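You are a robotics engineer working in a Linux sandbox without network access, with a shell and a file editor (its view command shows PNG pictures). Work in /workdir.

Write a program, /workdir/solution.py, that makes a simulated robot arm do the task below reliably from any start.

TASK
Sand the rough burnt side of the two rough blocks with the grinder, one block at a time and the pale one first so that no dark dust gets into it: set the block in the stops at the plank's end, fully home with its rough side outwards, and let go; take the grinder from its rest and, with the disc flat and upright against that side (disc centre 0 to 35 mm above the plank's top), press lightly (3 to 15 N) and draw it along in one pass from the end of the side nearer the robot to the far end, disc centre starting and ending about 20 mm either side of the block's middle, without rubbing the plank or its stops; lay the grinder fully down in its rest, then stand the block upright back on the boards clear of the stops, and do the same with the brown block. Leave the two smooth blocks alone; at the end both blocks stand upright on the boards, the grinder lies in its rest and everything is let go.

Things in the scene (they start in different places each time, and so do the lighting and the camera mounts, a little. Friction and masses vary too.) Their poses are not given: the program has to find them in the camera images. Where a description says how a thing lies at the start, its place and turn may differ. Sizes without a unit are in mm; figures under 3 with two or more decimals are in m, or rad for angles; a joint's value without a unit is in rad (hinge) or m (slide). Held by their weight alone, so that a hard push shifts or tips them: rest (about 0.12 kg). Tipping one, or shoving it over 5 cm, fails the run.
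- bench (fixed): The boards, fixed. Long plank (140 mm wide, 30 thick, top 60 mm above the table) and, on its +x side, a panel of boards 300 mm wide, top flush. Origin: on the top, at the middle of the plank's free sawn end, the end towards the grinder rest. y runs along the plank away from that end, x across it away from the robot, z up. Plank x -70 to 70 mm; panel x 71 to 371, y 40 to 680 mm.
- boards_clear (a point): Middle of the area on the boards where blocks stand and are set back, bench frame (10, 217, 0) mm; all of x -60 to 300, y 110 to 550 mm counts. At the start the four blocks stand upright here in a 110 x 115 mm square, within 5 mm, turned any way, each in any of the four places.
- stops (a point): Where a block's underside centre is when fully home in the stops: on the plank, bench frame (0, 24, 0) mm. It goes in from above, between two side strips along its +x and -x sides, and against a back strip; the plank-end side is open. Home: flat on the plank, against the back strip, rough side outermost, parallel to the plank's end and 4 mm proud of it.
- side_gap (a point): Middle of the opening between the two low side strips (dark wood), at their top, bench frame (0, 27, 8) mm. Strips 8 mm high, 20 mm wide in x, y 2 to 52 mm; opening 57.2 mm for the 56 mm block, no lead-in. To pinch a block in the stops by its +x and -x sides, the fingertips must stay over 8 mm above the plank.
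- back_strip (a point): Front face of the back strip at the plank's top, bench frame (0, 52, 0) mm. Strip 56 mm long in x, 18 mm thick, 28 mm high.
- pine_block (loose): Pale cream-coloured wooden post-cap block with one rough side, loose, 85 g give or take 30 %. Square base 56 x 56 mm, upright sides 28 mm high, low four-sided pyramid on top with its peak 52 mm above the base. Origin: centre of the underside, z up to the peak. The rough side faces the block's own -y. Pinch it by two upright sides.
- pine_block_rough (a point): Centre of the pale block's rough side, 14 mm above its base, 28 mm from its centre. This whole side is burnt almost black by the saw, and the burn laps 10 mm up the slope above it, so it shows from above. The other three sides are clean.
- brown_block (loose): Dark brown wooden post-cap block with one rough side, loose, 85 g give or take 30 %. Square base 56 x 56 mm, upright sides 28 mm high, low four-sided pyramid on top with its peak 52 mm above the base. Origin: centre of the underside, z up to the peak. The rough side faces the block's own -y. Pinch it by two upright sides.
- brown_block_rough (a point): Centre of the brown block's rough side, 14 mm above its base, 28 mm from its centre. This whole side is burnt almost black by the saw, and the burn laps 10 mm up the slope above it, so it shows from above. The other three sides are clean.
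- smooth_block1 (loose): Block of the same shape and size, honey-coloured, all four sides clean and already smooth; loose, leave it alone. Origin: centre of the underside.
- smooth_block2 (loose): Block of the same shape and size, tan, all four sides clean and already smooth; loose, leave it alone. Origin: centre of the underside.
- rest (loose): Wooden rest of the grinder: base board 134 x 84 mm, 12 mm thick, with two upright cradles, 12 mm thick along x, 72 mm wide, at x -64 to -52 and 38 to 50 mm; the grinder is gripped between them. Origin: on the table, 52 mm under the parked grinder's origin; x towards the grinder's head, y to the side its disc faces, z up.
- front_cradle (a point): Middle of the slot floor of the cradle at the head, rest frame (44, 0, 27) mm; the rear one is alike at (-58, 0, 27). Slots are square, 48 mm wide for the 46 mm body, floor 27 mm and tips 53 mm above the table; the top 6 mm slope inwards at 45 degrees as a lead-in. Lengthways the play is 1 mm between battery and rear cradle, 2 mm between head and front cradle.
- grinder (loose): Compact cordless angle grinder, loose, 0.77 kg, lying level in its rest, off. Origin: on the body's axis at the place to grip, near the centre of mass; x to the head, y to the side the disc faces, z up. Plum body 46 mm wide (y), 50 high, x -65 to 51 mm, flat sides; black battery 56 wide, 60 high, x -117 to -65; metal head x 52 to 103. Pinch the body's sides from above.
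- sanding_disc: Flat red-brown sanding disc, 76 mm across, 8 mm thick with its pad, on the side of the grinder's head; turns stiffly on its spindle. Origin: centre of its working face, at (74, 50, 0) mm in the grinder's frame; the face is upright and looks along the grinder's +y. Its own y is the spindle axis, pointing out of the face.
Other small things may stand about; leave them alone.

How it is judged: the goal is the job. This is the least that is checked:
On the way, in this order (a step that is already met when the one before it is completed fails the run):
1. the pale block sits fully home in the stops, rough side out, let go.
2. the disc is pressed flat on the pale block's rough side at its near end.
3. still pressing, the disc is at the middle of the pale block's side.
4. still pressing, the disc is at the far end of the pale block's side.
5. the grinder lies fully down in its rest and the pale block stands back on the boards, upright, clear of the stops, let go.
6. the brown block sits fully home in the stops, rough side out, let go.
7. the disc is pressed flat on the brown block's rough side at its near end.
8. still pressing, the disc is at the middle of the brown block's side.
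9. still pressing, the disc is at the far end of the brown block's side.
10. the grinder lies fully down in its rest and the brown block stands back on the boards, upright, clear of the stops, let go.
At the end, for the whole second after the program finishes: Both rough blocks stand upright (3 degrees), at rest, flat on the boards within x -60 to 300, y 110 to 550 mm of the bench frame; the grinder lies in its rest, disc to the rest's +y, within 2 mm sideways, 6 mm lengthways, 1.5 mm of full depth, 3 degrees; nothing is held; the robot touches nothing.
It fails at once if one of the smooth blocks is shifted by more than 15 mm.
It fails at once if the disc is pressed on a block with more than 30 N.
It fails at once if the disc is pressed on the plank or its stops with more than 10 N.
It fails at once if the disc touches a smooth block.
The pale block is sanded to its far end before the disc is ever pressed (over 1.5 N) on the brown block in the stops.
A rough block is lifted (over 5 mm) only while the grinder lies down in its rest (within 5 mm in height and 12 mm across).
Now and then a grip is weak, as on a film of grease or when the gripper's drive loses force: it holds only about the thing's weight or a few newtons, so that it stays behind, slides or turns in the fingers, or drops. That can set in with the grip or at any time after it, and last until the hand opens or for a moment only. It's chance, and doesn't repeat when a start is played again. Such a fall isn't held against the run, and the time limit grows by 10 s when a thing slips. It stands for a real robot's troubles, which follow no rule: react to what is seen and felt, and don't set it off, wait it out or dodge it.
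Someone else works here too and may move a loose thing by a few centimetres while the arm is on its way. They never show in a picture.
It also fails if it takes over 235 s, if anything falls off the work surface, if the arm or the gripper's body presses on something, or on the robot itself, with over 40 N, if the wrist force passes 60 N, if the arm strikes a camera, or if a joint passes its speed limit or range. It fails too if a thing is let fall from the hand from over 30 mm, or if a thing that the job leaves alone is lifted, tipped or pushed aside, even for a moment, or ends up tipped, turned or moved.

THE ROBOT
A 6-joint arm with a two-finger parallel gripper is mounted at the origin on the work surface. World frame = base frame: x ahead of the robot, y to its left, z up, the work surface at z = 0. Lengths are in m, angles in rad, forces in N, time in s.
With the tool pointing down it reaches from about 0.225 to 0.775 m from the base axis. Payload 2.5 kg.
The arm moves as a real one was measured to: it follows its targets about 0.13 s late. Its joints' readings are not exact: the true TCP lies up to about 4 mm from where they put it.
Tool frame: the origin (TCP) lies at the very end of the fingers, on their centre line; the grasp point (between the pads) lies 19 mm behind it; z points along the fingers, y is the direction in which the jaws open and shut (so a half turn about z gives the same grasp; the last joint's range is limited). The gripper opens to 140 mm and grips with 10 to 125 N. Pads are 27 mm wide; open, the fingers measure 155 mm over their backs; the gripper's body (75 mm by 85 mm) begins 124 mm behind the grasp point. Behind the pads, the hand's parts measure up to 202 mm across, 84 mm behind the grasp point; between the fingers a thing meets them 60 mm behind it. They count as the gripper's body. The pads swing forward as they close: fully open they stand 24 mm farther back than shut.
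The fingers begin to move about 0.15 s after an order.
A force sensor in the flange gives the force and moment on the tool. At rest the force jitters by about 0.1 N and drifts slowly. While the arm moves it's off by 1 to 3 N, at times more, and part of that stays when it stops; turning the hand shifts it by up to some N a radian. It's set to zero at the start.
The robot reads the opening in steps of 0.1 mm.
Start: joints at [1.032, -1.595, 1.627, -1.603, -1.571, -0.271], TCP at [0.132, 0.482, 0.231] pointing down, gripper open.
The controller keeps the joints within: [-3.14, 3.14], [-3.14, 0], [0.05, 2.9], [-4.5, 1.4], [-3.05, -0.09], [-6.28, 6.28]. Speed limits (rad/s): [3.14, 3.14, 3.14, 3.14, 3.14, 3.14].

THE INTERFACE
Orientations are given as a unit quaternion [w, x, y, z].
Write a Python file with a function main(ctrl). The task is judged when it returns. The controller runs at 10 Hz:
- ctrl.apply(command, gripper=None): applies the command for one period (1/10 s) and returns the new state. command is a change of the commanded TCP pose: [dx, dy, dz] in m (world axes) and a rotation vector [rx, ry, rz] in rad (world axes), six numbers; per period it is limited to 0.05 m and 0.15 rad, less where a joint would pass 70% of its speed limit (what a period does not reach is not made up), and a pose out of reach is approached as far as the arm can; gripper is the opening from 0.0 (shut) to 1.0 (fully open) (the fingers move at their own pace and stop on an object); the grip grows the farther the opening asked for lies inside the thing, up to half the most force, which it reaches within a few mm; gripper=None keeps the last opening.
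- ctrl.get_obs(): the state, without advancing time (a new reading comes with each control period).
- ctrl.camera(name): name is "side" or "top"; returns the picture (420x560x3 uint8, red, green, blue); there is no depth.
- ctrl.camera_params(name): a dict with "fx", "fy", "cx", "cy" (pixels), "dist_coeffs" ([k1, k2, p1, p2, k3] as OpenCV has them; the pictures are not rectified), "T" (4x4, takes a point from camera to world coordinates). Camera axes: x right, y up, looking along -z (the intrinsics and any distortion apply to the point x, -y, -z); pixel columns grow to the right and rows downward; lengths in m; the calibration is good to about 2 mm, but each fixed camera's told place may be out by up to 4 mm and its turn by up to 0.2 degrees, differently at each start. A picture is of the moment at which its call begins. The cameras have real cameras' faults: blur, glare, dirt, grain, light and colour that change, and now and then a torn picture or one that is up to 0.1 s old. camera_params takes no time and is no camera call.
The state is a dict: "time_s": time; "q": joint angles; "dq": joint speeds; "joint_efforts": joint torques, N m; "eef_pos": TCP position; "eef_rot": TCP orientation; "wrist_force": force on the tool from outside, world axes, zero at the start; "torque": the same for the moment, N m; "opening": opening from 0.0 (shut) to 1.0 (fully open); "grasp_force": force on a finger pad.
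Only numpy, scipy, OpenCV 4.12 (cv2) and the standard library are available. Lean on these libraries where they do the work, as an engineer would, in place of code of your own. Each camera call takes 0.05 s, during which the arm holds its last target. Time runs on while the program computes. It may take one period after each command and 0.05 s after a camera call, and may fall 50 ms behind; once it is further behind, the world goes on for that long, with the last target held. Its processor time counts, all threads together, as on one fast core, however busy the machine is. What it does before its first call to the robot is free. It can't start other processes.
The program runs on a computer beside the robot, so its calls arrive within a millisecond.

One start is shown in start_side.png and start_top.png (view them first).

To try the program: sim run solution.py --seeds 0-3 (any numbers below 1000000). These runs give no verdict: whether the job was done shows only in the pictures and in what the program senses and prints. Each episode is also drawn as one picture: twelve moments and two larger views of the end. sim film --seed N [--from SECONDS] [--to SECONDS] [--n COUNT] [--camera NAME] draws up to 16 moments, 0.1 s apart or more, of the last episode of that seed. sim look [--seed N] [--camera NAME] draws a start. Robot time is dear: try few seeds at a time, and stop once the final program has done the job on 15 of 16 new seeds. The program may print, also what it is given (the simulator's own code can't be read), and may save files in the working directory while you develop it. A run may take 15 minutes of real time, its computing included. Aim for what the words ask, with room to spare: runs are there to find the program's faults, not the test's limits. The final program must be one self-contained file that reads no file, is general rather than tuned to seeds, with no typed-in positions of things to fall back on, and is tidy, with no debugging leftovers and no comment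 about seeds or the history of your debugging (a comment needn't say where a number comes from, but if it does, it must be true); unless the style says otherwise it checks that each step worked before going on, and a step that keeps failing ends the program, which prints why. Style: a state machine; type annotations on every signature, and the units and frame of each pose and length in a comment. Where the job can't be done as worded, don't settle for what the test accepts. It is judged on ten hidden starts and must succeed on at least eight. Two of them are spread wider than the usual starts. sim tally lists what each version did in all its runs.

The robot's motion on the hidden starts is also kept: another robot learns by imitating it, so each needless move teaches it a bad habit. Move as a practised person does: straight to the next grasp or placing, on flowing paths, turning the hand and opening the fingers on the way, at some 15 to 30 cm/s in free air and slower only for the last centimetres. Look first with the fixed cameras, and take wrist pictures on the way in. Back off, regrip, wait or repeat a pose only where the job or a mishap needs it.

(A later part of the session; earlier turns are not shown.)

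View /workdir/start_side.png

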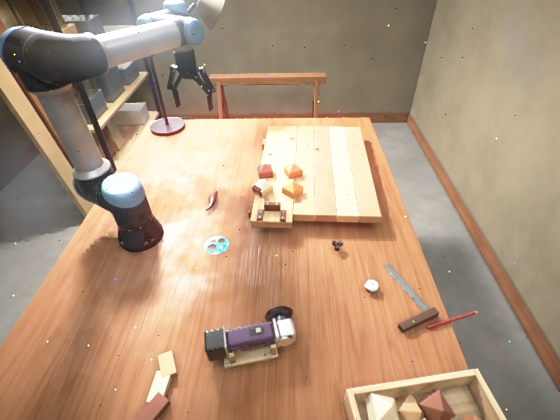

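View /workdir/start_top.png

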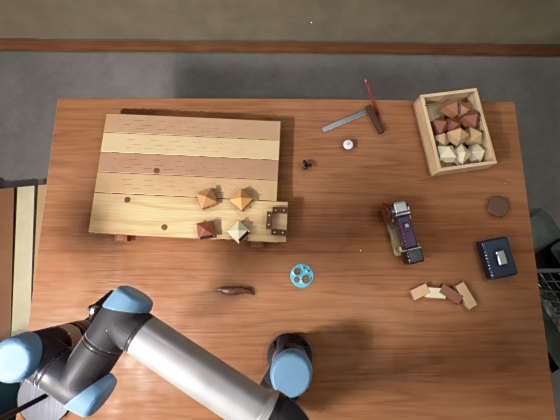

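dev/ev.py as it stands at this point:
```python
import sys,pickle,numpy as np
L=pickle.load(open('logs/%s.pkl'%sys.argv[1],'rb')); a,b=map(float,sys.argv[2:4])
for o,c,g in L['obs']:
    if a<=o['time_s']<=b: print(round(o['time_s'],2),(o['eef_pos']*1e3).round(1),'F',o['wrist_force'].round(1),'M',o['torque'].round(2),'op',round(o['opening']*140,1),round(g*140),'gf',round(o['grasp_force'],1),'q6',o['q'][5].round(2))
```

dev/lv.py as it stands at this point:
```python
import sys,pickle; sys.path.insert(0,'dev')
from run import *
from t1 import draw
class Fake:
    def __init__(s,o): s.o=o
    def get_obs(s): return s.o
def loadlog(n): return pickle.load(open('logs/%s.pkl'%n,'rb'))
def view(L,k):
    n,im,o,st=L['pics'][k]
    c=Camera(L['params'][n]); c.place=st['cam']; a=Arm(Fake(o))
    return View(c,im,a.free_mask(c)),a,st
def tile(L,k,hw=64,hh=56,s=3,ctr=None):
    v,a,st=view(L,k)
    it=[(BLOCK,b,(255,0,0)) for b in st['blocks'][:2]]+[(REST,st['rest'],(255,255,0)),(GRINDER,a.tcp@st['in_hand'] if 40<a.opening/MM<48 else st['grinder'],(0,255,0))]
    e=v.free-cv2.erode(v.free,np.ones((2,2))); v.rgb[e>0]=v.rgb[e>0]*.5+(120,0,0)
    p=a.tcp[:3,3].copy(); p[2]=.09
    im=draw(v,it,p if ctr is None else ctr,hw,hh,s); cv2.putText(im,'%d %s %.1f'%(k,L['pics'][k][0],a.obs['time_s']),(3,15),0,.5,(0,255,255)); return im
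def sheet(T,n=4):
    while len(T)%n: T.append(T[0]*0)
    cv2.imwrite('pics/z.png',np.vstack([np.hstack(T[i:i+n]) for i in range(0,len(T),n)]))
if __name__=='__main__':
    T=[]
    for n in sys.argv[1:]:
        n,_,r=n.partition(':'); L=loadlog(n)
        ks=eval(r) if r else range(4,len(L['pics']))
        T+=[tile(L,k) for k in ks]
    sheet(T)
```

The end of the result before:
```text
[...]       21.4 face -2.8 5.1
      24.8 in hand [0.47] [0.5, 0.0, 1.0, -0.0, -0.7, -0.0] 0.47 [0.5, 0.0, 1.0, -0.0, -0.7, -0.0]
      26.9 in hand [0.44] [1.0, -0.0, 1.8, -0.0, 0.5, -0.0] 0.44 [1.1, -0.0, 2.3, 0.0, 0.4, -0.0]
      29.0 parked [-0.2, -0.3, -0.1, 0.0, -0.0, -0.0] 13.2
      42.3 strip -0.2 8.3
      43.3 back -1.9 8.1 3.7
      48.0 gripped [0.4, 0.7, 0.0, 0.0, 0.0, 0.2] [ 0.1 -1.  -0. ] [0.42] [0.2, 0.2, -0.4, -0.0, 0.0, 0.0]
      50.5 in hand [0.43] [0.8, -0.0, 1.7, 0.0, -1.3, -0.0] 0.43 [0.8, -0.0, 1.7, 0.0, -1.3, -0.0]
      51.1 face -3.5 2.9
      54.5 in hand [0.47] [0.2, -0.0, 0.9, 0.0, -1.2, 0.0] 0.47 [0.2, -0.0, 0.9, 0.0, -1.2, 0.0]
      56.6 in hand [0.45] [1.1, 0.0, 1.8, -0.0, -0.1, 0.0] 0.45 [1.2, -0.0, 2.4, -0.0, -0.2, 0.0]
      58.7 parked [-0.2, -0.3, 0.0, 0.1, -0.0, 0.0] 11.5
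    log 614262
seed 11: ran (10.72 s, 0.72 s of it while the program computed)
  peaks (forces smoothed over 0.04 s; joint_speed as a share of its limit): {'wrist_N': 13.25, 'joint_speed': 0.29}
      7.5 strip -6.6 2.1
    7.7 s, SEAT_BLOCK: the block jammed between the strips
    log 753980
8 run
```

```bash
cd /workdir; grep -A45 "^seed 5" dev/out.txt | sed -n '20,32p' | cut -c1-200; python3 dev/ev.py 944080 36 42.5; echo; python3 dev/ev.py 753980 4.5 8.2; for l in 858726 749179 782508; do python3 - <<E
import pickle,numpy as np
L=pickle.load(open('logs/$l.pkl','rb'))
print([(round(o['time_s'],1),o['wrist_force'].round().tolist()) for o,c,g in L['obs'] if np.linalg.norm(o['wrist_force'])>16])
E
done; python3 dev/lv.py 753980:4,5,6,7 944080:-6,-5,-4,-3
```

View /workdir/pics/z.png

```text
      27.5 follow 0.52 0.52 1.0 [0.3, 3.6, 0.0, 0.0, 0.0, -2.3] 
      32.1 stood [0.0, -0.0, -0.3, 0.0, -0.0, 0.0]
      33.7 follow 0.5 0.49 0.93 [0.6, 0.3, 0.0, 0.0, 0.0, -2.0] 
      33.9 follow 0.52 0.49 1.0 [0.9, -0.7, 0.0, 0.0, 0.0, -1.6] 
      39.9 strip 0.1 5.2
      40.6 back -9.9 11.0 2.6
      40.9 plank [0.1, 0.5, -2.8, 1.2, -0.0, 0.1]
    40.9 s, SEAT_BLOCK: the block is not flat on the plank
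    Both blocks sanded and stood back after 42.5 s.
    log 944080
seed 6: ran (63.59 s, 0.59 s of it while the program computed)
  peaks (forces smoothed over 0.04 s; joint_speed as a share of its limit): {'wrist_N': 30.84, 'joint_speed': 0.5}
  printed:
36.06 [453.7 247.7 115.6] F [ 3.5 -2.7 -1.3] M [-0.19 -0.2  -0.19] op 53.6 44 gf 60.9 q6 1.59
36.16 [454.  245.4 126.2] F [ 3.7 -2.8 -0.9] M [-0.18 -0.18 -0.21] op 53.6 44 gf 60.9 q6 1.56
36.26 [454.5 240.3 133.8] F [ 2.8 -2.7 -0.3] M [-0.15 -0.16 -0.17] op 53.6 44 gf 60.9 q6 1.49
36.36 [455.5 232.4 138.1] F [ 2.3 -3.4  0.2] M [-0.13 -0.17 -0.16] op 53.6 44 gf 60.9 q6 1.39
36.46 [456.6 221.9 139.5] F [ 3.8 -2.9 -0.7] M [-0.16 -0.25 -0.19] op 53.6 44 gf 60.9 q6 1.26
36.56 [457.9 210.6 140. ] F [ 3.3 -3.2 -0.1] M [-0.24 -0.24 -0.16] op 53.6 44 gf 60.9 q6 1.11
36.66 [459.2 199.1 140.1] F [ 2.8 -3.  -0.3] M [-0.12 -0.27 -0.15] op 53.6 44 gf 60.9 q6 0.96
36.76 [460.5 187.5 140.3] F [ 2.7 -2.1 -0.6] M [-0.13 -0.27 -0.14] op 53.6 44 gf 60.9 q6 0.81
36.86 [461.8 175.9 140.5] F [ 2.5 -2.9 -1.7] M [-0.17 -0.27 -0.12] op 53.6 44 gf 60.9 q6 0.66
36.96 [463.1 164.3 140.6] F [ 3.6 -1.8 -1. ] M [-0.15 -0.32 -0.13] op 53.6 44 gf 60.9 q6 0.51
37.06 [464.5 152.7 140.7] F [ 3.9 -0.4 -1.4] M [-0.07 -0.32 -0.12] op 53.6 44 gf 60.9 q6 0.36
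37.16 [465.8 141.1 140.9] F [ 3.4 -1.9 -0.4] M [-0.08 -0.32 -0.1 ] op 53.6 44 gf 60.9 q6 0.21
37.26 [467.1 129.5 141. ] F [ 1.5 -1.7  1.9] M [-0.07 -0.26 -0.06] op 53.6 44 gf 60.9 q6 0.06
37.36 [468.4 117.9 141.2] F [ 2.2  0.2 -0.3] M [-0.02 -0.31 -0.08] op 53.6 44 gf 60.9 q6 -0.08
37.46 [469.7 106.3 141.3] F [ 3.  -1.5  0.2] M [-0.11 -0.39 -0.06] op 53.6 44 gf 60.9 q6 -0.23
37.56 [471.1  94.8 141.5] F [ 3.  -1.5 -0.8] M [-0.06 -0.35 -0.05] op 53.6 44 gf 60.9 q6 -0.38
37.66 [472.4  83.2 141.6] F [ 2.8  1.  -0.5] M [ 0.   -0.34 -0.08] op 53.6 44 gf 60.9 q6 -0.53
37.76 [473.7  71.6 141.7] F [1.6 0.4 1. ] M [-0.02 -0.29 -0.04] op 53.6 44 gf 60.9 q6 -0.68
37.86 [475.   60.  141.9] F [ 2.4 -0.  -0.1] M [-0.02 -0.3  -0.01] op 53.6 44 gf 60.9 q6 -0.83
37.96 [476.3  48.4 142. ] F [2.7 0.9 0.7] M [-0.01 -0.36 -0.03] op 53.6 44 gf 60.9 q6 -0.98
38.06 [477.6  36.8 142.2] F [ 1.4  1.6 -0.3] M [ 0.   -0.3  -0.02] op 53.6 44 gf 60.9 q6 -1.12
38.16 [478.9  25.2 142.3] F [ 0.2  0.3 -1.2] M [ 0.04 -0.3  -0.02] op 53.6 44 gf 60.9 q6 -1.27
38.26 [480.3  13.6 142.4] F [ 1.2 -1.3  0.6] M [-0.03 -0.28  0.03] op 53.6 44 gf 60.9 q6 -1.42
38.36 [481.7   2.4 142.2] F [ 2.9 -1.5 -0.4] M [-0.08 -0.29  0.05] op 53.6 44 gf 60.9 q6 -1.56
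38.46 [482.8  -6.9 139.1] F [ 1.7 -1.8  0. ] M [-0.1  -0.32  0.05] op 53.6 44 gf 60.9 q6 -1.67
38.56 [483.5 -13.4 132.5] F [ 0.2 -3.3  0. ] M [-0.13 -0.3   0.07] op 53.6 44 gf 60.9 q6 -1.76
38.66 [483.9 -17.1 122.4] F [ 0.4 -0.4  1. ] M [-0.12 -0.24  0.01] op 53.6 44 gf 60.9 q6 -1.8
38.76 [483.9 -18.3 110.9] F [-0.2 -1.9  0.2] M [-0.11 -0.28  0.05] op 53.6 44 gf 60.9 q6 -1.82
38.86 [483.8 -18.4 101. ] F [-0.  -1.7 -0.7] M [-0.1  -0.3   0.09] op 53.6 44 gf 60.9 q6 -1.82
38.96 [483.8 -18.5  93.9] F [ 0.4  0.5 -0.9] M [-0.02 -0.28  0.  ] op 53.6 44 gf 60.9 q6 -1.82
39.06 [483.8 -18.5  89.7] F [ 1.  -0.6 -0. ] M [-0.07 -0.29  0.05] op 53.6 44 gf 60.9 q6 -1.82
39.16 [483.8 -18.5  86.9] F [ 0.6 -1.5  0.6] M [-0.09 -0.28  0.06] op 53.6 44 gf 60.9 q6 -1.82
39.26 [483.9 -18.6  84.8] F [ 1.  -0.9  0.6] M [-0.07 -0.25  0.04] op 53.6 44 gf 60.9 q6 -1.82
39.36 [484.1 -18.5  83.3] F [-0.2 -0.2  0.3] M [-0.05 -0.21 -0.01] op 53.6 44 gf 60.9 q6 -1.82
39.46 [484.6 -18.6  82.2] F [ 0.2 -1.   0.1] M [-0.06 -0.27  0.04] op 53.6 44 gf 60.9 q6 -1.82
39.56 [485.3 -18.6  81.6] F [ 0.1 -0.5  0.4] M [-0.06 -0.23  0.04] op 53.6 44 gf 60.9 q6 -1.82
39.66 [486.3 -18.7  81.4] F [ 0.4 -0.8 -0.9] M [-0.07 -0.27  0.05] op 53.6 44 gf 60.9 q6 -1.82
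39.76 [487.3 -18.7  81.4] F [-0.2 -0.4  0. ] M [-0.04 -0.23 -0.  ] op 53.6 44 gf 60.9 q6 -1.82
39.86 [488.  -18.7  81.3] F [-4.5  0.1  1.6] M [ 0.06  1.41 -0.03] op 53.6 44 gf 61.1 q6 -1.82
39.96 [488.2 -18.7  81. ] F [-6.7 -0.3  2.6] M [-0.04  2.26 -0.03] op 53.6 44 gf 61.1 q6 -1.82
40.06 [487.8 -18.7  80.8] F [-3.9 -1.3  1.5] M [-0.31  1.08  0.  ] op 53.6 44 gf 61.1 q6 -1.82
40.16 [487.6 -18.6  80.3] F [-1.4 -1.2  0.6] M [-0.26  0.66  0.04] op 53.6 44 gf 61.1 q6 -1.82
40.26 [487.4 -18.3  79.6] F [-1.5 -1.2  0.9] M [-0.21  0.62  0.03] op 53.6 44 gf 61.1 q6 -1.83
40.36 [487.2 -18.2  78.7] F [-1.4 -1.9  2.1] M [-0.37  0.38 -0.03] op 53.6 44 gf 61.1 q6 -1.83
40.46 [487.  -17.9  77.7] F [-1.2 -2.7  2.9] M [-0.7   0.26 -0.16] op 53.6 44 gf 60.8 q6 -1.83
40.56 [486.8 -17.6  76.9] F [ 0.2 -3.5  3.1] M [-1.16  0.05 -0.24] op 53.6 44 gf 60.6 q6 -1.84
40.66 [486.8 -17.3  76.6] F [ 1.4 -3.5  1.9] M [-1.3  -0.46 -0.29] op 53.6 44 gf 60.5 q6 -1.84
40.76 [486.8 -17.4  76.6] F [ 0.2 -0.7  0.9] M [-0.09 -0.09 -0.3 ] op 53.6 44 gf 60.8 q6 -1.84
40.86 [486.8 -17.5  76.4] F [-1.2 -0.2  4.6] M [ 0.19  0.43 -0.31] op 53.6 44 gf 61.1 q6 -1.84
41.06 [486.8 -17.6  76.1] F [-0.3 -0.9  3.1] M [-0.05  0.15 -0.28] op 53.6 44 gf 61.0 q6 -1.84
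41.16 [486.8 -17.5  76.2] F [ 1.3 -1.  -1.2] M [-0.15 -0.36 -0.28] op 53.6 44 gf 60.9 q6 -1.84
41.26 [486.8 -17.5  76.2] F [ 1.9 -1.  -2.3] M [-0.2  -0.63 -0.28] op 53.6 44 gf 61.0 q6 -1.84
41.36 [486.8 -17.5  76.2] F [ 2.  -1.1 -2.6] M [-0.21 -0.65 -0.27] op 53.6 44 gf 61.0 q6 -1.84
41.46 [486.8 -17.5  76.2] F [ 2.2 -1.2 -2.5] M [-0.21 -0.67 -0.26] op 53.6 44 gf 61.0 q6 -1.84
41.56 [486.8 -17.5  76.2] F [ 2.  -1.  -2.5] M [-0.21 -0.66 -0.27] op 53.6 44 gf 61.0 q6 -1.84
41.66 [486.8 -17.5  76.2] F [ 1.9 -1.  -2.6] M [-0.19 -0.67 -0.26] op 53.6 44 gf 61.0 q6 -1.84
41.76 [486.8 -17.5  76.2] F [ 2.2 -0.9 -2.4] M [-0.2  -0.66 -0.26] op 53.6 44 gf 61.0 q6 -1.84
41.86 [486.8 -17.5  76.2] F [ 2.  -1.2 -2.5] M [-0.2  -0.66 -0.28] op 53.6 44 gf 61.0 q6 -1.84
41.96 [486.8 -17.5  76.2] F [ 2.1 -1.1 -2.7] M [-0.21 -0.67 -0.27] op 53.6 44 gf 61.0 q6 -1.84
42.06 [486.8 -17.5  76.2] F [ 2.  -0.9 -2.5] M [-0.2  -0.65 -0.28] op 53.6 44 gf 61.0 q6 -1.84
42.16 [486.8 -17.5  76.2] F [ 2.1 -1.2 -2.5] M [-0.19 -0.66 -0.27] op 53.6 44 gf 61.0 q6 -1.84
42.26 [486.8 -17.5  76.2] F [ 2.  -1.1 -2.4] M [-0.2  -0.65 -0.27] op 53.6 44 gf 61.0 q6 -1.84
42.36 [486.8 -17.5  76.2] F [ 1.9 -1.  -2.5] M [-0.22 -0.65 -0.27] op 53.6 44 gf 61.0 q6 -1.84
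42.46 [486.8 -17.5  76.2] F [ 1.9 -1.  -2.7] M [-0.19 -0.66 -0.26] op 53.6 44 gf 61.0 q6 -1.84

4.52 [636.1  99.9  78.6] F [1.5 0.5 0.1] M [ 0.01  0.   -0.02] op 80.0 80 gf 0.0 q6 -2.14
4.62 [636.1  99.9  75.3] F [ 0.5 -0.2  0.5] M [ 0.01 -0.   -0.01] op 80.0 80 gf 0.0 q6 -2.14
4.72 [636.2  99.9  73.6] F [ 1.9 -0.1  0.7] M [-0.01 -0.01 -0.01] op 80.0 80 gf 0.0 q6 -2.14
4.82 [636.2  99.9  73.1] F [1.9 0.2 0.6] M [ 0.01 -0.01 -0.02] op 80.0 44 gf 0.0 q6 -2.14
4.92 [636.2  99.9  73. ] F [1.9 0.3 0.5] M [ 0.01 -0.01 -0.03] op 70.1 44 gf 0.0 q6 -2.14
5.02 [636.6  99.9  73.6] F [ 1.  -0.5  7.4] M [-0.08  0.22 -0.02] op 52.9 44 gf 64.8 q6 -2.14
5.12 [636.6  99.9  73.6] F [1.  0.4 6.6] M [ 0.01  0.21 -0.02] op 52.9 44 gf 64.5 q6 -2.14
5.22 [636.4  99.9  73.7] F [ 1.2 -0.2 -1.3] M [0.01 0.02 0.  ] op 52.9 44 gf 63.9 q6 -2.14
5.32 [636.   99.9  76. ] F [ 0.2  0.2 -1.5] M [-0.   -0.01 -0.01] op 52.9 44 gf 63.9 q6 -2.14
5.42 [636.1  99.9  81.8] F [ 1.1 -0.  -1.1] M [-0.    0.    0.01] op 52.9 44 gf 63.9 q6 -2.14
5.52 [636.1  99.9  90.8] F [ 1.7  1.  -2. ] M [-0.01 -0.01 -0.02] op 52.9 44 gf 63.9 q6 -2.14
5.62 [636.2  99.9 102.9] F [ 1.   0.8 -0.5] M [ 0.01  0.01 -0.01] op 52.9 44 gf 63.9 q6 -2.14
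5.72 [635.7  99.4 115.5] F [ 0.7 -1.  -0.3] M [ 0.06 -0.07 -0.  ] op 52.9 44 gf 63.9 q6 -2.14
5.82 [632.   96.4 126.2] F [ 1.8 -1.3 -1.1] M [ 0.07 -0.11 -0.  ] op 52.9 44 gf 63.9 q6 -2.12
5.92 [623.9  89.8 133.9] F [ 2.7  1.5 -0.8] M [ 0.07 -0.1  -0.  ] op 52.9 44 gf 63.9 q6 -2.09
6.02 [611.5  79.5 138.6] F [ 1.7 -0.  -1.2] M [ 0.08 -0.15 -0.02] op 52.9 44 gf 63.9 q6 -2.04
6.12 [595.   66.  140.4] F [1.6 0.3 0.9] M [ 0.   -0.12 -0.01] op 52.9 44 gf 63.9 q6 -1.97
6.22 [577.1  51.3 141.3] F [1.7 0.5 0. ] M [ 0.   -0.15 -0.02] op 52.9 44 gf 63.9 q6 -1.9
6.32 [559.6  37.  141.4] F [ 1.3 -1.1 -1.2] M [-0.07 -0.13 -0.01] op 52.9 44 gf 63.9 q6 -1.83
6.42 [545.1  25.2 138.8] F [ 1.   0.4 -1.2] M [-0.09 -0.16 -0.01] op 54.6 44 gf 28.0 q6 -1.78
6.52 [534.8  16.9 132.4] F [ 0.5 -0.4  0. ] M [-0.1  -0.16 -0.01] op 55.6 44 gf 6.9 q6 -1.74
6.62 [529.   12.3 122.4] F [0.  0.9 0.1] M [-0.1 -0.2 -0. ] op 52.3 44 gf 69.4 q6 -1.71
6.72 [527.   10.8 110.9] F [ 1.5 -0.  -1.7] M [-0.04 -0.25 -0.01] op 52.3 44 gf 69.4 q6 -1.71
6.82 [526.4  10.5 100.9] F [ 1.   2.1 -1.6] M [-0.03 -0.28 -0.01] op 52.3 44 gf 69.4 q6 -1.71
6.92 [526.2  10.5  93.8] F [ 2.  -0.4  0.3] M [-0.01 -0.28 -0.01] op 52.3 44 gf 69.4 q6 -1.71
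7.02 [526.2  10.5  89.6] F [-0.3 -0.4  0.3] M [-0.02 -0.29 -0.  ] op 52.3 44 gf 69.4 q6 -1.71
7.12 [526.2  10.5  86.8] F [ 0.6 -0.3 -0.4] M [-0.03 -0.27  0.01] op 52.3 44 gf 69.4 q6 -1.71
7.22 [526.3  10.5  84.8] F [ 0.1 -0.3 -0.2] M [-0.02 -0.28 -0.01] op 52.3 44 gf 69.4 q6 -1.71
7.32 [526.5  10.5  83.2] F [ 0.3 -0.5  0.2] M [-0.01 -0.26 -0.02] op 52.3 44 gf 69.4 q6 -1.7
7.42 [527.   10.5  82.1] F [ 0.5 -0.7  1. ] M [ 0.   -0.19 -0.02] op 52.3 44 gf 69.4 q6 -1.7
7.52 [527.8  10.3  81.8] F [-0.5 -0.7  5.9] M [ 0.02  0.39 -0.01] op 52.3 44 gf 69.9 q6 -1.7
7.62 [528.6  10.2  81.7] F [ 0.1 -0.8  6.6] M [ 0.06  0.44 -0.01] op 52.3 44 gf 70.0 q6 -1.7
7.72 [528.4  10.2  81.8] F [ 1.  -0.5  8.6] M [-0.1   0.17  0.01] op 52.3 44 gf 70.2 q6 -1.71
7.92 [528.2  10.2  81.9] F [ 0.7 -1.3  9.6] M [-0.25  0.38  0.02] op 52.3 44 gf 70.4 q6 -1.71
8.02 [528.4  10.2  82. ] F [-0.1 -0.4  4.3] M [ 0.03  0.22 -0.  ] op 52.3 44 gf 69.9 q6 -1.71
8.12 [528.4  10.2  82. ] F [ 0.2 -0.4  4.3] M [ 0.1   0.25 -0.04] op 52.3 44 gf 69.8 q6 -1.71
[(12.1, [-10.0, -1.0, 13.0]), (60.4, [-8.0, -1.0, 29.0]), (60.5, [-9.0, -0.0, 29.0])]
[(10.7, [-5.0, -17.0, 1.0]), (31.1, [-11.0, -7.0, 26.0]), (31.2, [-11.0, -7.0, 26.0])]
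[(9.8, [-7.0, -3.0, 18.0]), (9.8, [-8.0, -3.0, 21.0]), (40.8, [-7.0, -6.0, 14.0]), (40.9, [-9.0, -6.0, 18.0])]
```

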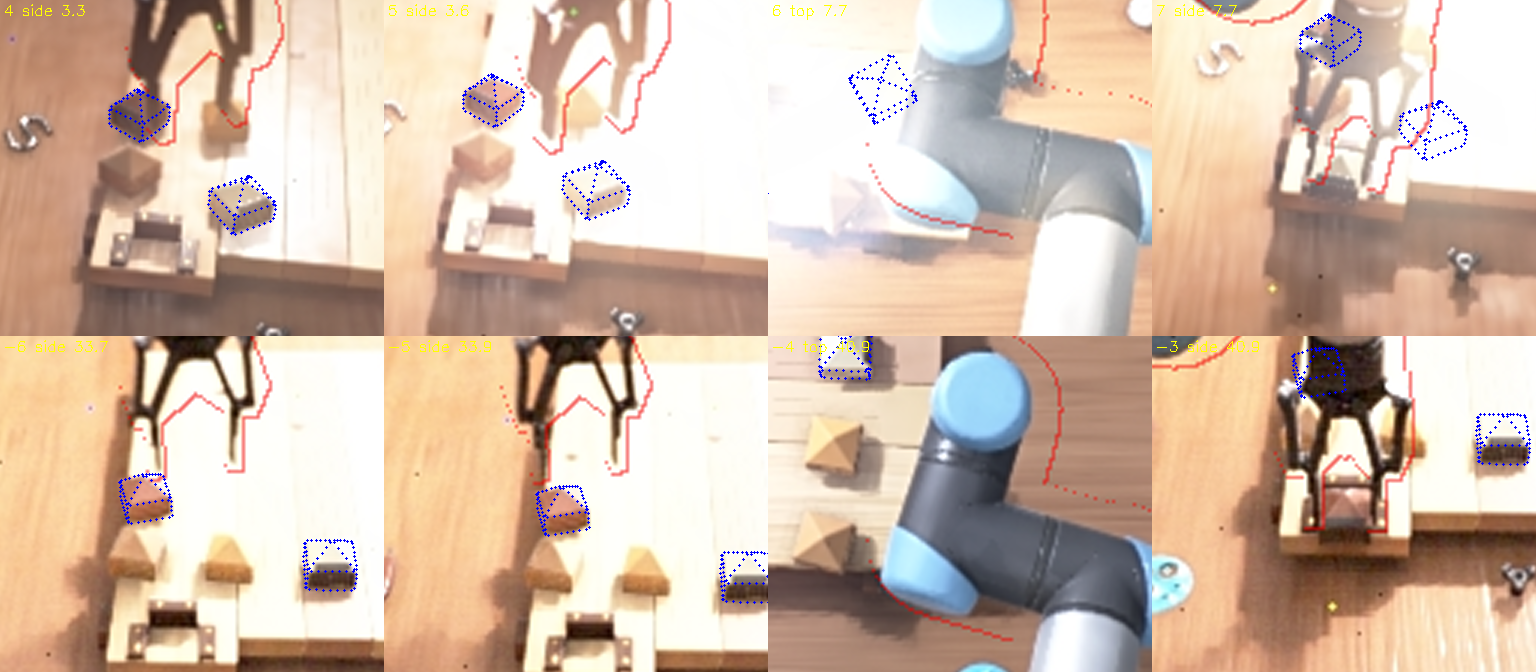

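```bash
cd /workdir; python3 dev/ev.py 858726 59.6 61; echo;python3 dev/ev.py 749179 30.5 31.6; echo; python3 dev/ev.py 749179 52.3 54.8; python3 - <<'E'
import pickle,glob,numpy as np
for f in sorted(glob.glob('logs/*.pkl')):
    L=pickle.load(open(f,'rb')); r=[];on=False
    for i,(o,c,g) in enumerate(L['obs']):
        if o['grasp_force']>40 and not on: on=True; k=L['obs'][min(i+6,len(L['obs'])-1)][0]; r.append((round(k['opening']*140,1),round(k['grasp_force'])))
        if o['grasp_force']<1: on=False
    print(f,r)
E
```

```text
59.69 [470.7 139.2  83.5] F [-0.2  0.5 -1.7] M [-0.01 -0.01 -0.  ] op 52.9 44 gf 62.5 q6 -1.62
59.79 [470.7 139.1  81. ] F [ 0.5  0.9 -1.4] M [ 0.01 -0.02 -0.02] op 52.9 44 gf 62.5 q6 -1.62
59.89 [470.7 139.1  79.1] F [-0.3  0.7 -1. ] M [-0.   -0.03 -0.02] op 52.9 44 gf 62.5 q6 -1.62
59.99 [470.7 139.2  77.7] F [-0.4  1.2 -0.8] M [-0.01 -0.01 -0.02] op 52.9 44 gf 62.5 q6 -1.62
60.09 [470.8 139.2  76.3] F [-0.8  1.2 -2.1] M [ 0.02 -0.04 -0.02] op 52.9 44 gf 62.5 q6 -1.62
60.19 [470.8 139.1  75. ] F [-0.4  0.  -0.9] M [-0.   -0.02 -0.01] op 52.9 44 gf 62.5 q6 -1.62
60.29 [470.8 139.2  73.7] F [-0.  -0.5  0.1] M [ 0.01 -0.    0.01] op 52.9 44 gf 62.5 q6 -1.62
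60.39 [471.3 139.1  73.4] F [-8.2 -0.9 29. ] M [-0.16  3.39 -0.01] op 52.9 44 gf 65.0 q6 -1.62
60.49 [471.7 139.2  73.4] F [-8.6 -0.1 29.5] M [-0.17  3.53 -0.02] op 52.9 80 gf 65.2 q6 -1.62
60.59 [471.4 139.2  73.3] F [-0.8  1.1 -0.2] M [-0.    0.03 -0.01] op 62.8 80 gf 0.0 q6 -1.62
60.69 [471.3 139.2  73.3] F [-0.5  0.5 -0.4] M [ 0.01 -0.02 -0.02] op 79.8 80 gf 0.0 q6 -1.62
60.79 [471.2 139.2  73.8] F [-0.7  0.3 -0.5] M [-0.   -0.02 -0.02] op 80.0 80 gf 0.0 q6 -1.62
60.89 [471.2 139.2  76.7] F [-0.9  1.2 -0.7] M [-0.01 -0.02 -0.02] op 80.0 80 gf 0.0 q6 -1.62
60.99 [471.2 139.2  83. ] F [ 0.4  0.8 -1.5] M [ 0.02 -0.03 -0.01] op 80.0 80 gf 0.0 q6 -1.62

30.59 [540.7 146.2  79. ] F [-2.8 -6.  -0.6] M [-0.17  0.08  0.22] op 52.9 44 gf 62.9 q6 1.61
30.69 [540.7 146.3  77.6] F [-2.4 -5.7 -0.8] M [-0.17  0.08  0.21] op 52.9 44 gf 62.9 q6 1.61
30.79 [540.7 146.3  76.3] F [-2.2 -6.  -0.3] M [-0.17  0.07  0.21] op 52.9 44 gf 62.9 q6 1.61
30.89 [540.7 146.3  75. ] F [-2.3 -6.4  0.3] M [-0.15  0.09  0.2 ] op 52.9 44 gf 62.9 q6 1.61
30.99 [540.8 146.3  73.7] F [-3.  -5.9  2.9] M [-0.22  0.26  0.23] op 52.9 44 gf 63.2 q6 1.61
31.09 [541.1 146.3  73.4] F [-10.7  -6.5  26.4] M [-0.34  3.36  0.23] op 52.9 44 gf 65.1 q6 1.61
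31.19 [541.4 146.3  73.4] F [-10.5  -6.6  26.4] M [-0.37  3.42  0.24] op 52.9 80 gf 65.2 q6 1.61
31.29 [541.2 146.3  73.3] F [-2.7 -6.1  0.4] M [-0.17  0.12  0.22] op 62.8 80 gf 0.0 q6 1.61
31.39 [541.1 146.3  73.3] F [-2.8 -6.1  0.7] M [-0.16  0.1   0.22] op 79.8 80 gf 0.0 q6 1.61
31.49 [541.  146.3  74.1] F [-3.3 -6.  -0.6] M [-0.17  0.11  0.24] op 80.0 80 gf 0.0 q6 1.61
31.59 [540.9 146.3  79.3] F [-3.5 -7.7 -2.5] M [-0.22  0.05  0.25] op 80.0 80 gf 0.0 q6 1.61

52.34 [ 478.1 -167.3   68.4] F [ 0.9 -4.  -7.6] M [-0.15  0.    0.13] op 44.7 34 gf 63.6 q6 -0.51
52.49 [ 478.2 -167.4   67.6] F [ 1.5 -4.1 -7.2] M [-0.17 -0.02  0.15] op 44.7 34 gf 63.6 q6 -0.51
52.59 [ 478.2 -167.4   67.1] F [ 1.4 -3.8 -6.7] M [-0.14  0.    0.13] op 44.7 34 gf 63.6 q6 -0.51
52.69 [ 478.2 -167.5   66.3] F [ 1.3 -3.  -6.5] M [-0.14  0.    0.11] op 44.7 34 gf 63.6 q6 -0.51
52.79 [ 478.2 -167.5   65. ] F [ 1.2 -3.2 -7.6] M [-0.11 -0.03  0.11] op 44.7 34 gf 63.6 q6 -0.51
52.89 [ 478.2 -167.4   63.1] F [ 1.  -2.9 -6.5] M [-0.14  0.01  0.11] op 44.7 34 gf 63.6 q6 -0.51
52.99 [ 478.2 -167.4   61.2] F [ 1.4 -3.1 -7.7] M [-0.12 -0.02  0.1 ] op 44.7 34 gf 63.6 q6 -0.51
53.09 [ 478.2 -167.4   59.2] F [ 1.4 -3.4 -7.1] M [-0.12  0.01  0.11] op 44.7 34 gf 63.6 q6 -0.51
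53.19 [ 478.2 -167.4   57.2] F [ 2.1 -4.  -6.7] M [-0.17 -0.01  0.16] op 44.7 34 gf 63.6 q6 -0.51
53.29 [ 478.2 -167.5   55.2] F [ 1.4 -3.9 -6.1] M [-0.17  0.01  0.15] op 44.7 34 gf 63.6 q6 -0.51
53.39 [ 478.2 -167.4   53.1] F [ 2.2 -3.6 -5.9] M [-0.17 -0.01  0.13] op 44.7 34 gf 63.6 q6 -0.51
53.49 [ 478.2 -167.5   50.8] F [ 1.8 -2.8 -6.3] M [-0.14  0.    0.12] op 44.7 34 gf 63.6 q6 -0.51
53.59 [ 478.2 -167.4   48. ] F [ 0.7 -3.9 -4.5] M [-0.21  0.05  0.14] op 44.7 34 gf 63.6 q6 -0.51
53.69 [ 478.2 -167.4   44.8] F [ 1.  -4.2 -5.3] M [-0.19  0.02  0.13] op 44.7 34 gf 63.6 q6 -0.51
53.79 [ 478.1 -167.4   41.3] F [ 1.2 -4.4 -6.5] M [-0.17 -0.02  0.13] op 44.7 34 gf 63.6 q6 -0.51
53.89 [ 478.2 -167.4   38.2] F [ 1.7 -3.  -7. ] M [-0.15 -0.06  0.11] op 44.7 34 gf 63.6 q6 -0.51
53.99 [ 478.2 -167.5   35.6] F [ 2.7 -3.7 -7.5] M [-0.13 -0.11  0.14] op 44.7 34 gf 63.6 q6 -0.51
54.09 [ 478.2 -167.5   33.7] F [ 2.1 -3.2 -6.3] M [-0.15 -0.1   0.13] op 44.7 34 gf 63.6 q6 -0.51
54.19 [ 478.6 -167.7   32.8] F [-1.2 -2.   5.6] M [0.19 0.28 0.15] op 44.7 34 gf 64.9 q6 -0.51
54.29 [ 479.  -167.9   32.6] F [-2.6 -1.4 10.7] M [0.52 0.52 0.19] op 44.7 76 gf 65.5 q6 -0.51
54.39 [ 478.7 -167.7   32.6] F [ 1.  -3.2  0. ] M [-0.1  -0.01  0.1 ] op 54.7 76 gf 0.0 q6 -0.51
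54.49 [ 478.6 -167.7   32.8] F [ 1.2 -3.5  0.5] M [-0.11 -0.03  0.13] op 75.6 76 gf 0.0 q6 -0.51
54.59 [ 478.5 -167.6   33.5] F [ 1.2 -3.4 -1.1] M [-0.11 -0.06  0.1 ] op 76.0 76 gf 0.0 q6 -0.51
54.69 [ 478.4 -167.5   38.2] F [ 1.2 -4.5 -0.8] M [-0.14 -0.09  0.15] op 76.0 76 gf 0.0 q6 -0.51
54.79 [ 478.4 -167.6   48.4] F [ 1.5 -4.7 -1.4] M [-0.13 -0.08  0.17] op 76.0 76 gf 0.0 q6 -0.51
logs/020209.pkl [(52.9, 64), (44.8, 62), (52.9, 62), (52.9, 63), (44.8, 63), (52.9, 62)]
logs/052598.pkl [(53.0, 62)]
logs/117191.pkl [(52.9, 63), (44.8, 63), (52.9, 63), (52.9, 63), (44.8, 63), (52.9, 63)]
logs/148459.pkl [(52.8, 64), (44.8, 63), (52.9, 63), (52.9, 62), (44.8, 63), (52.9, 63)]
logs/346453.pkl [(52.9, 63), (44.8, 63), (52.9, 62), (52.8, 65), (44.8, 63), (52.9, 62)]
logs/555845.pkl [(52.9, 63), (44.8, 63), (52.9, 63), (52.9, 64), (44.8, 63), (52.9, 63)]
logs/614262.pkl [(52.9, 64), (44.9, 62), (52.9, 63), (52.9, 63), (44.9, 63), (52.9, 63)]
logs/749179.pkl [(52.9, 63), (44.8, 62), (52.9, 63), (52.9, 64), (44.7, 64), (52.9, 63)]
logs/753980.pkl [(52.9, 64)]
logs/782508.pkl [(52.9, 63), (44.8, 62), (52.9, 62), (52.9, 64), (44.8, 62), (52.9, 62)]
logs/858726.pkl [(52.9, 64), (44.8, 62), (52.9, 62), (52.9, 62), (44.8, 63), (52.9, 62)]
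logs/944080.pkl [(52.9, 64), (44.8, 63), (52.9, 62), (53.6, 61)]
```

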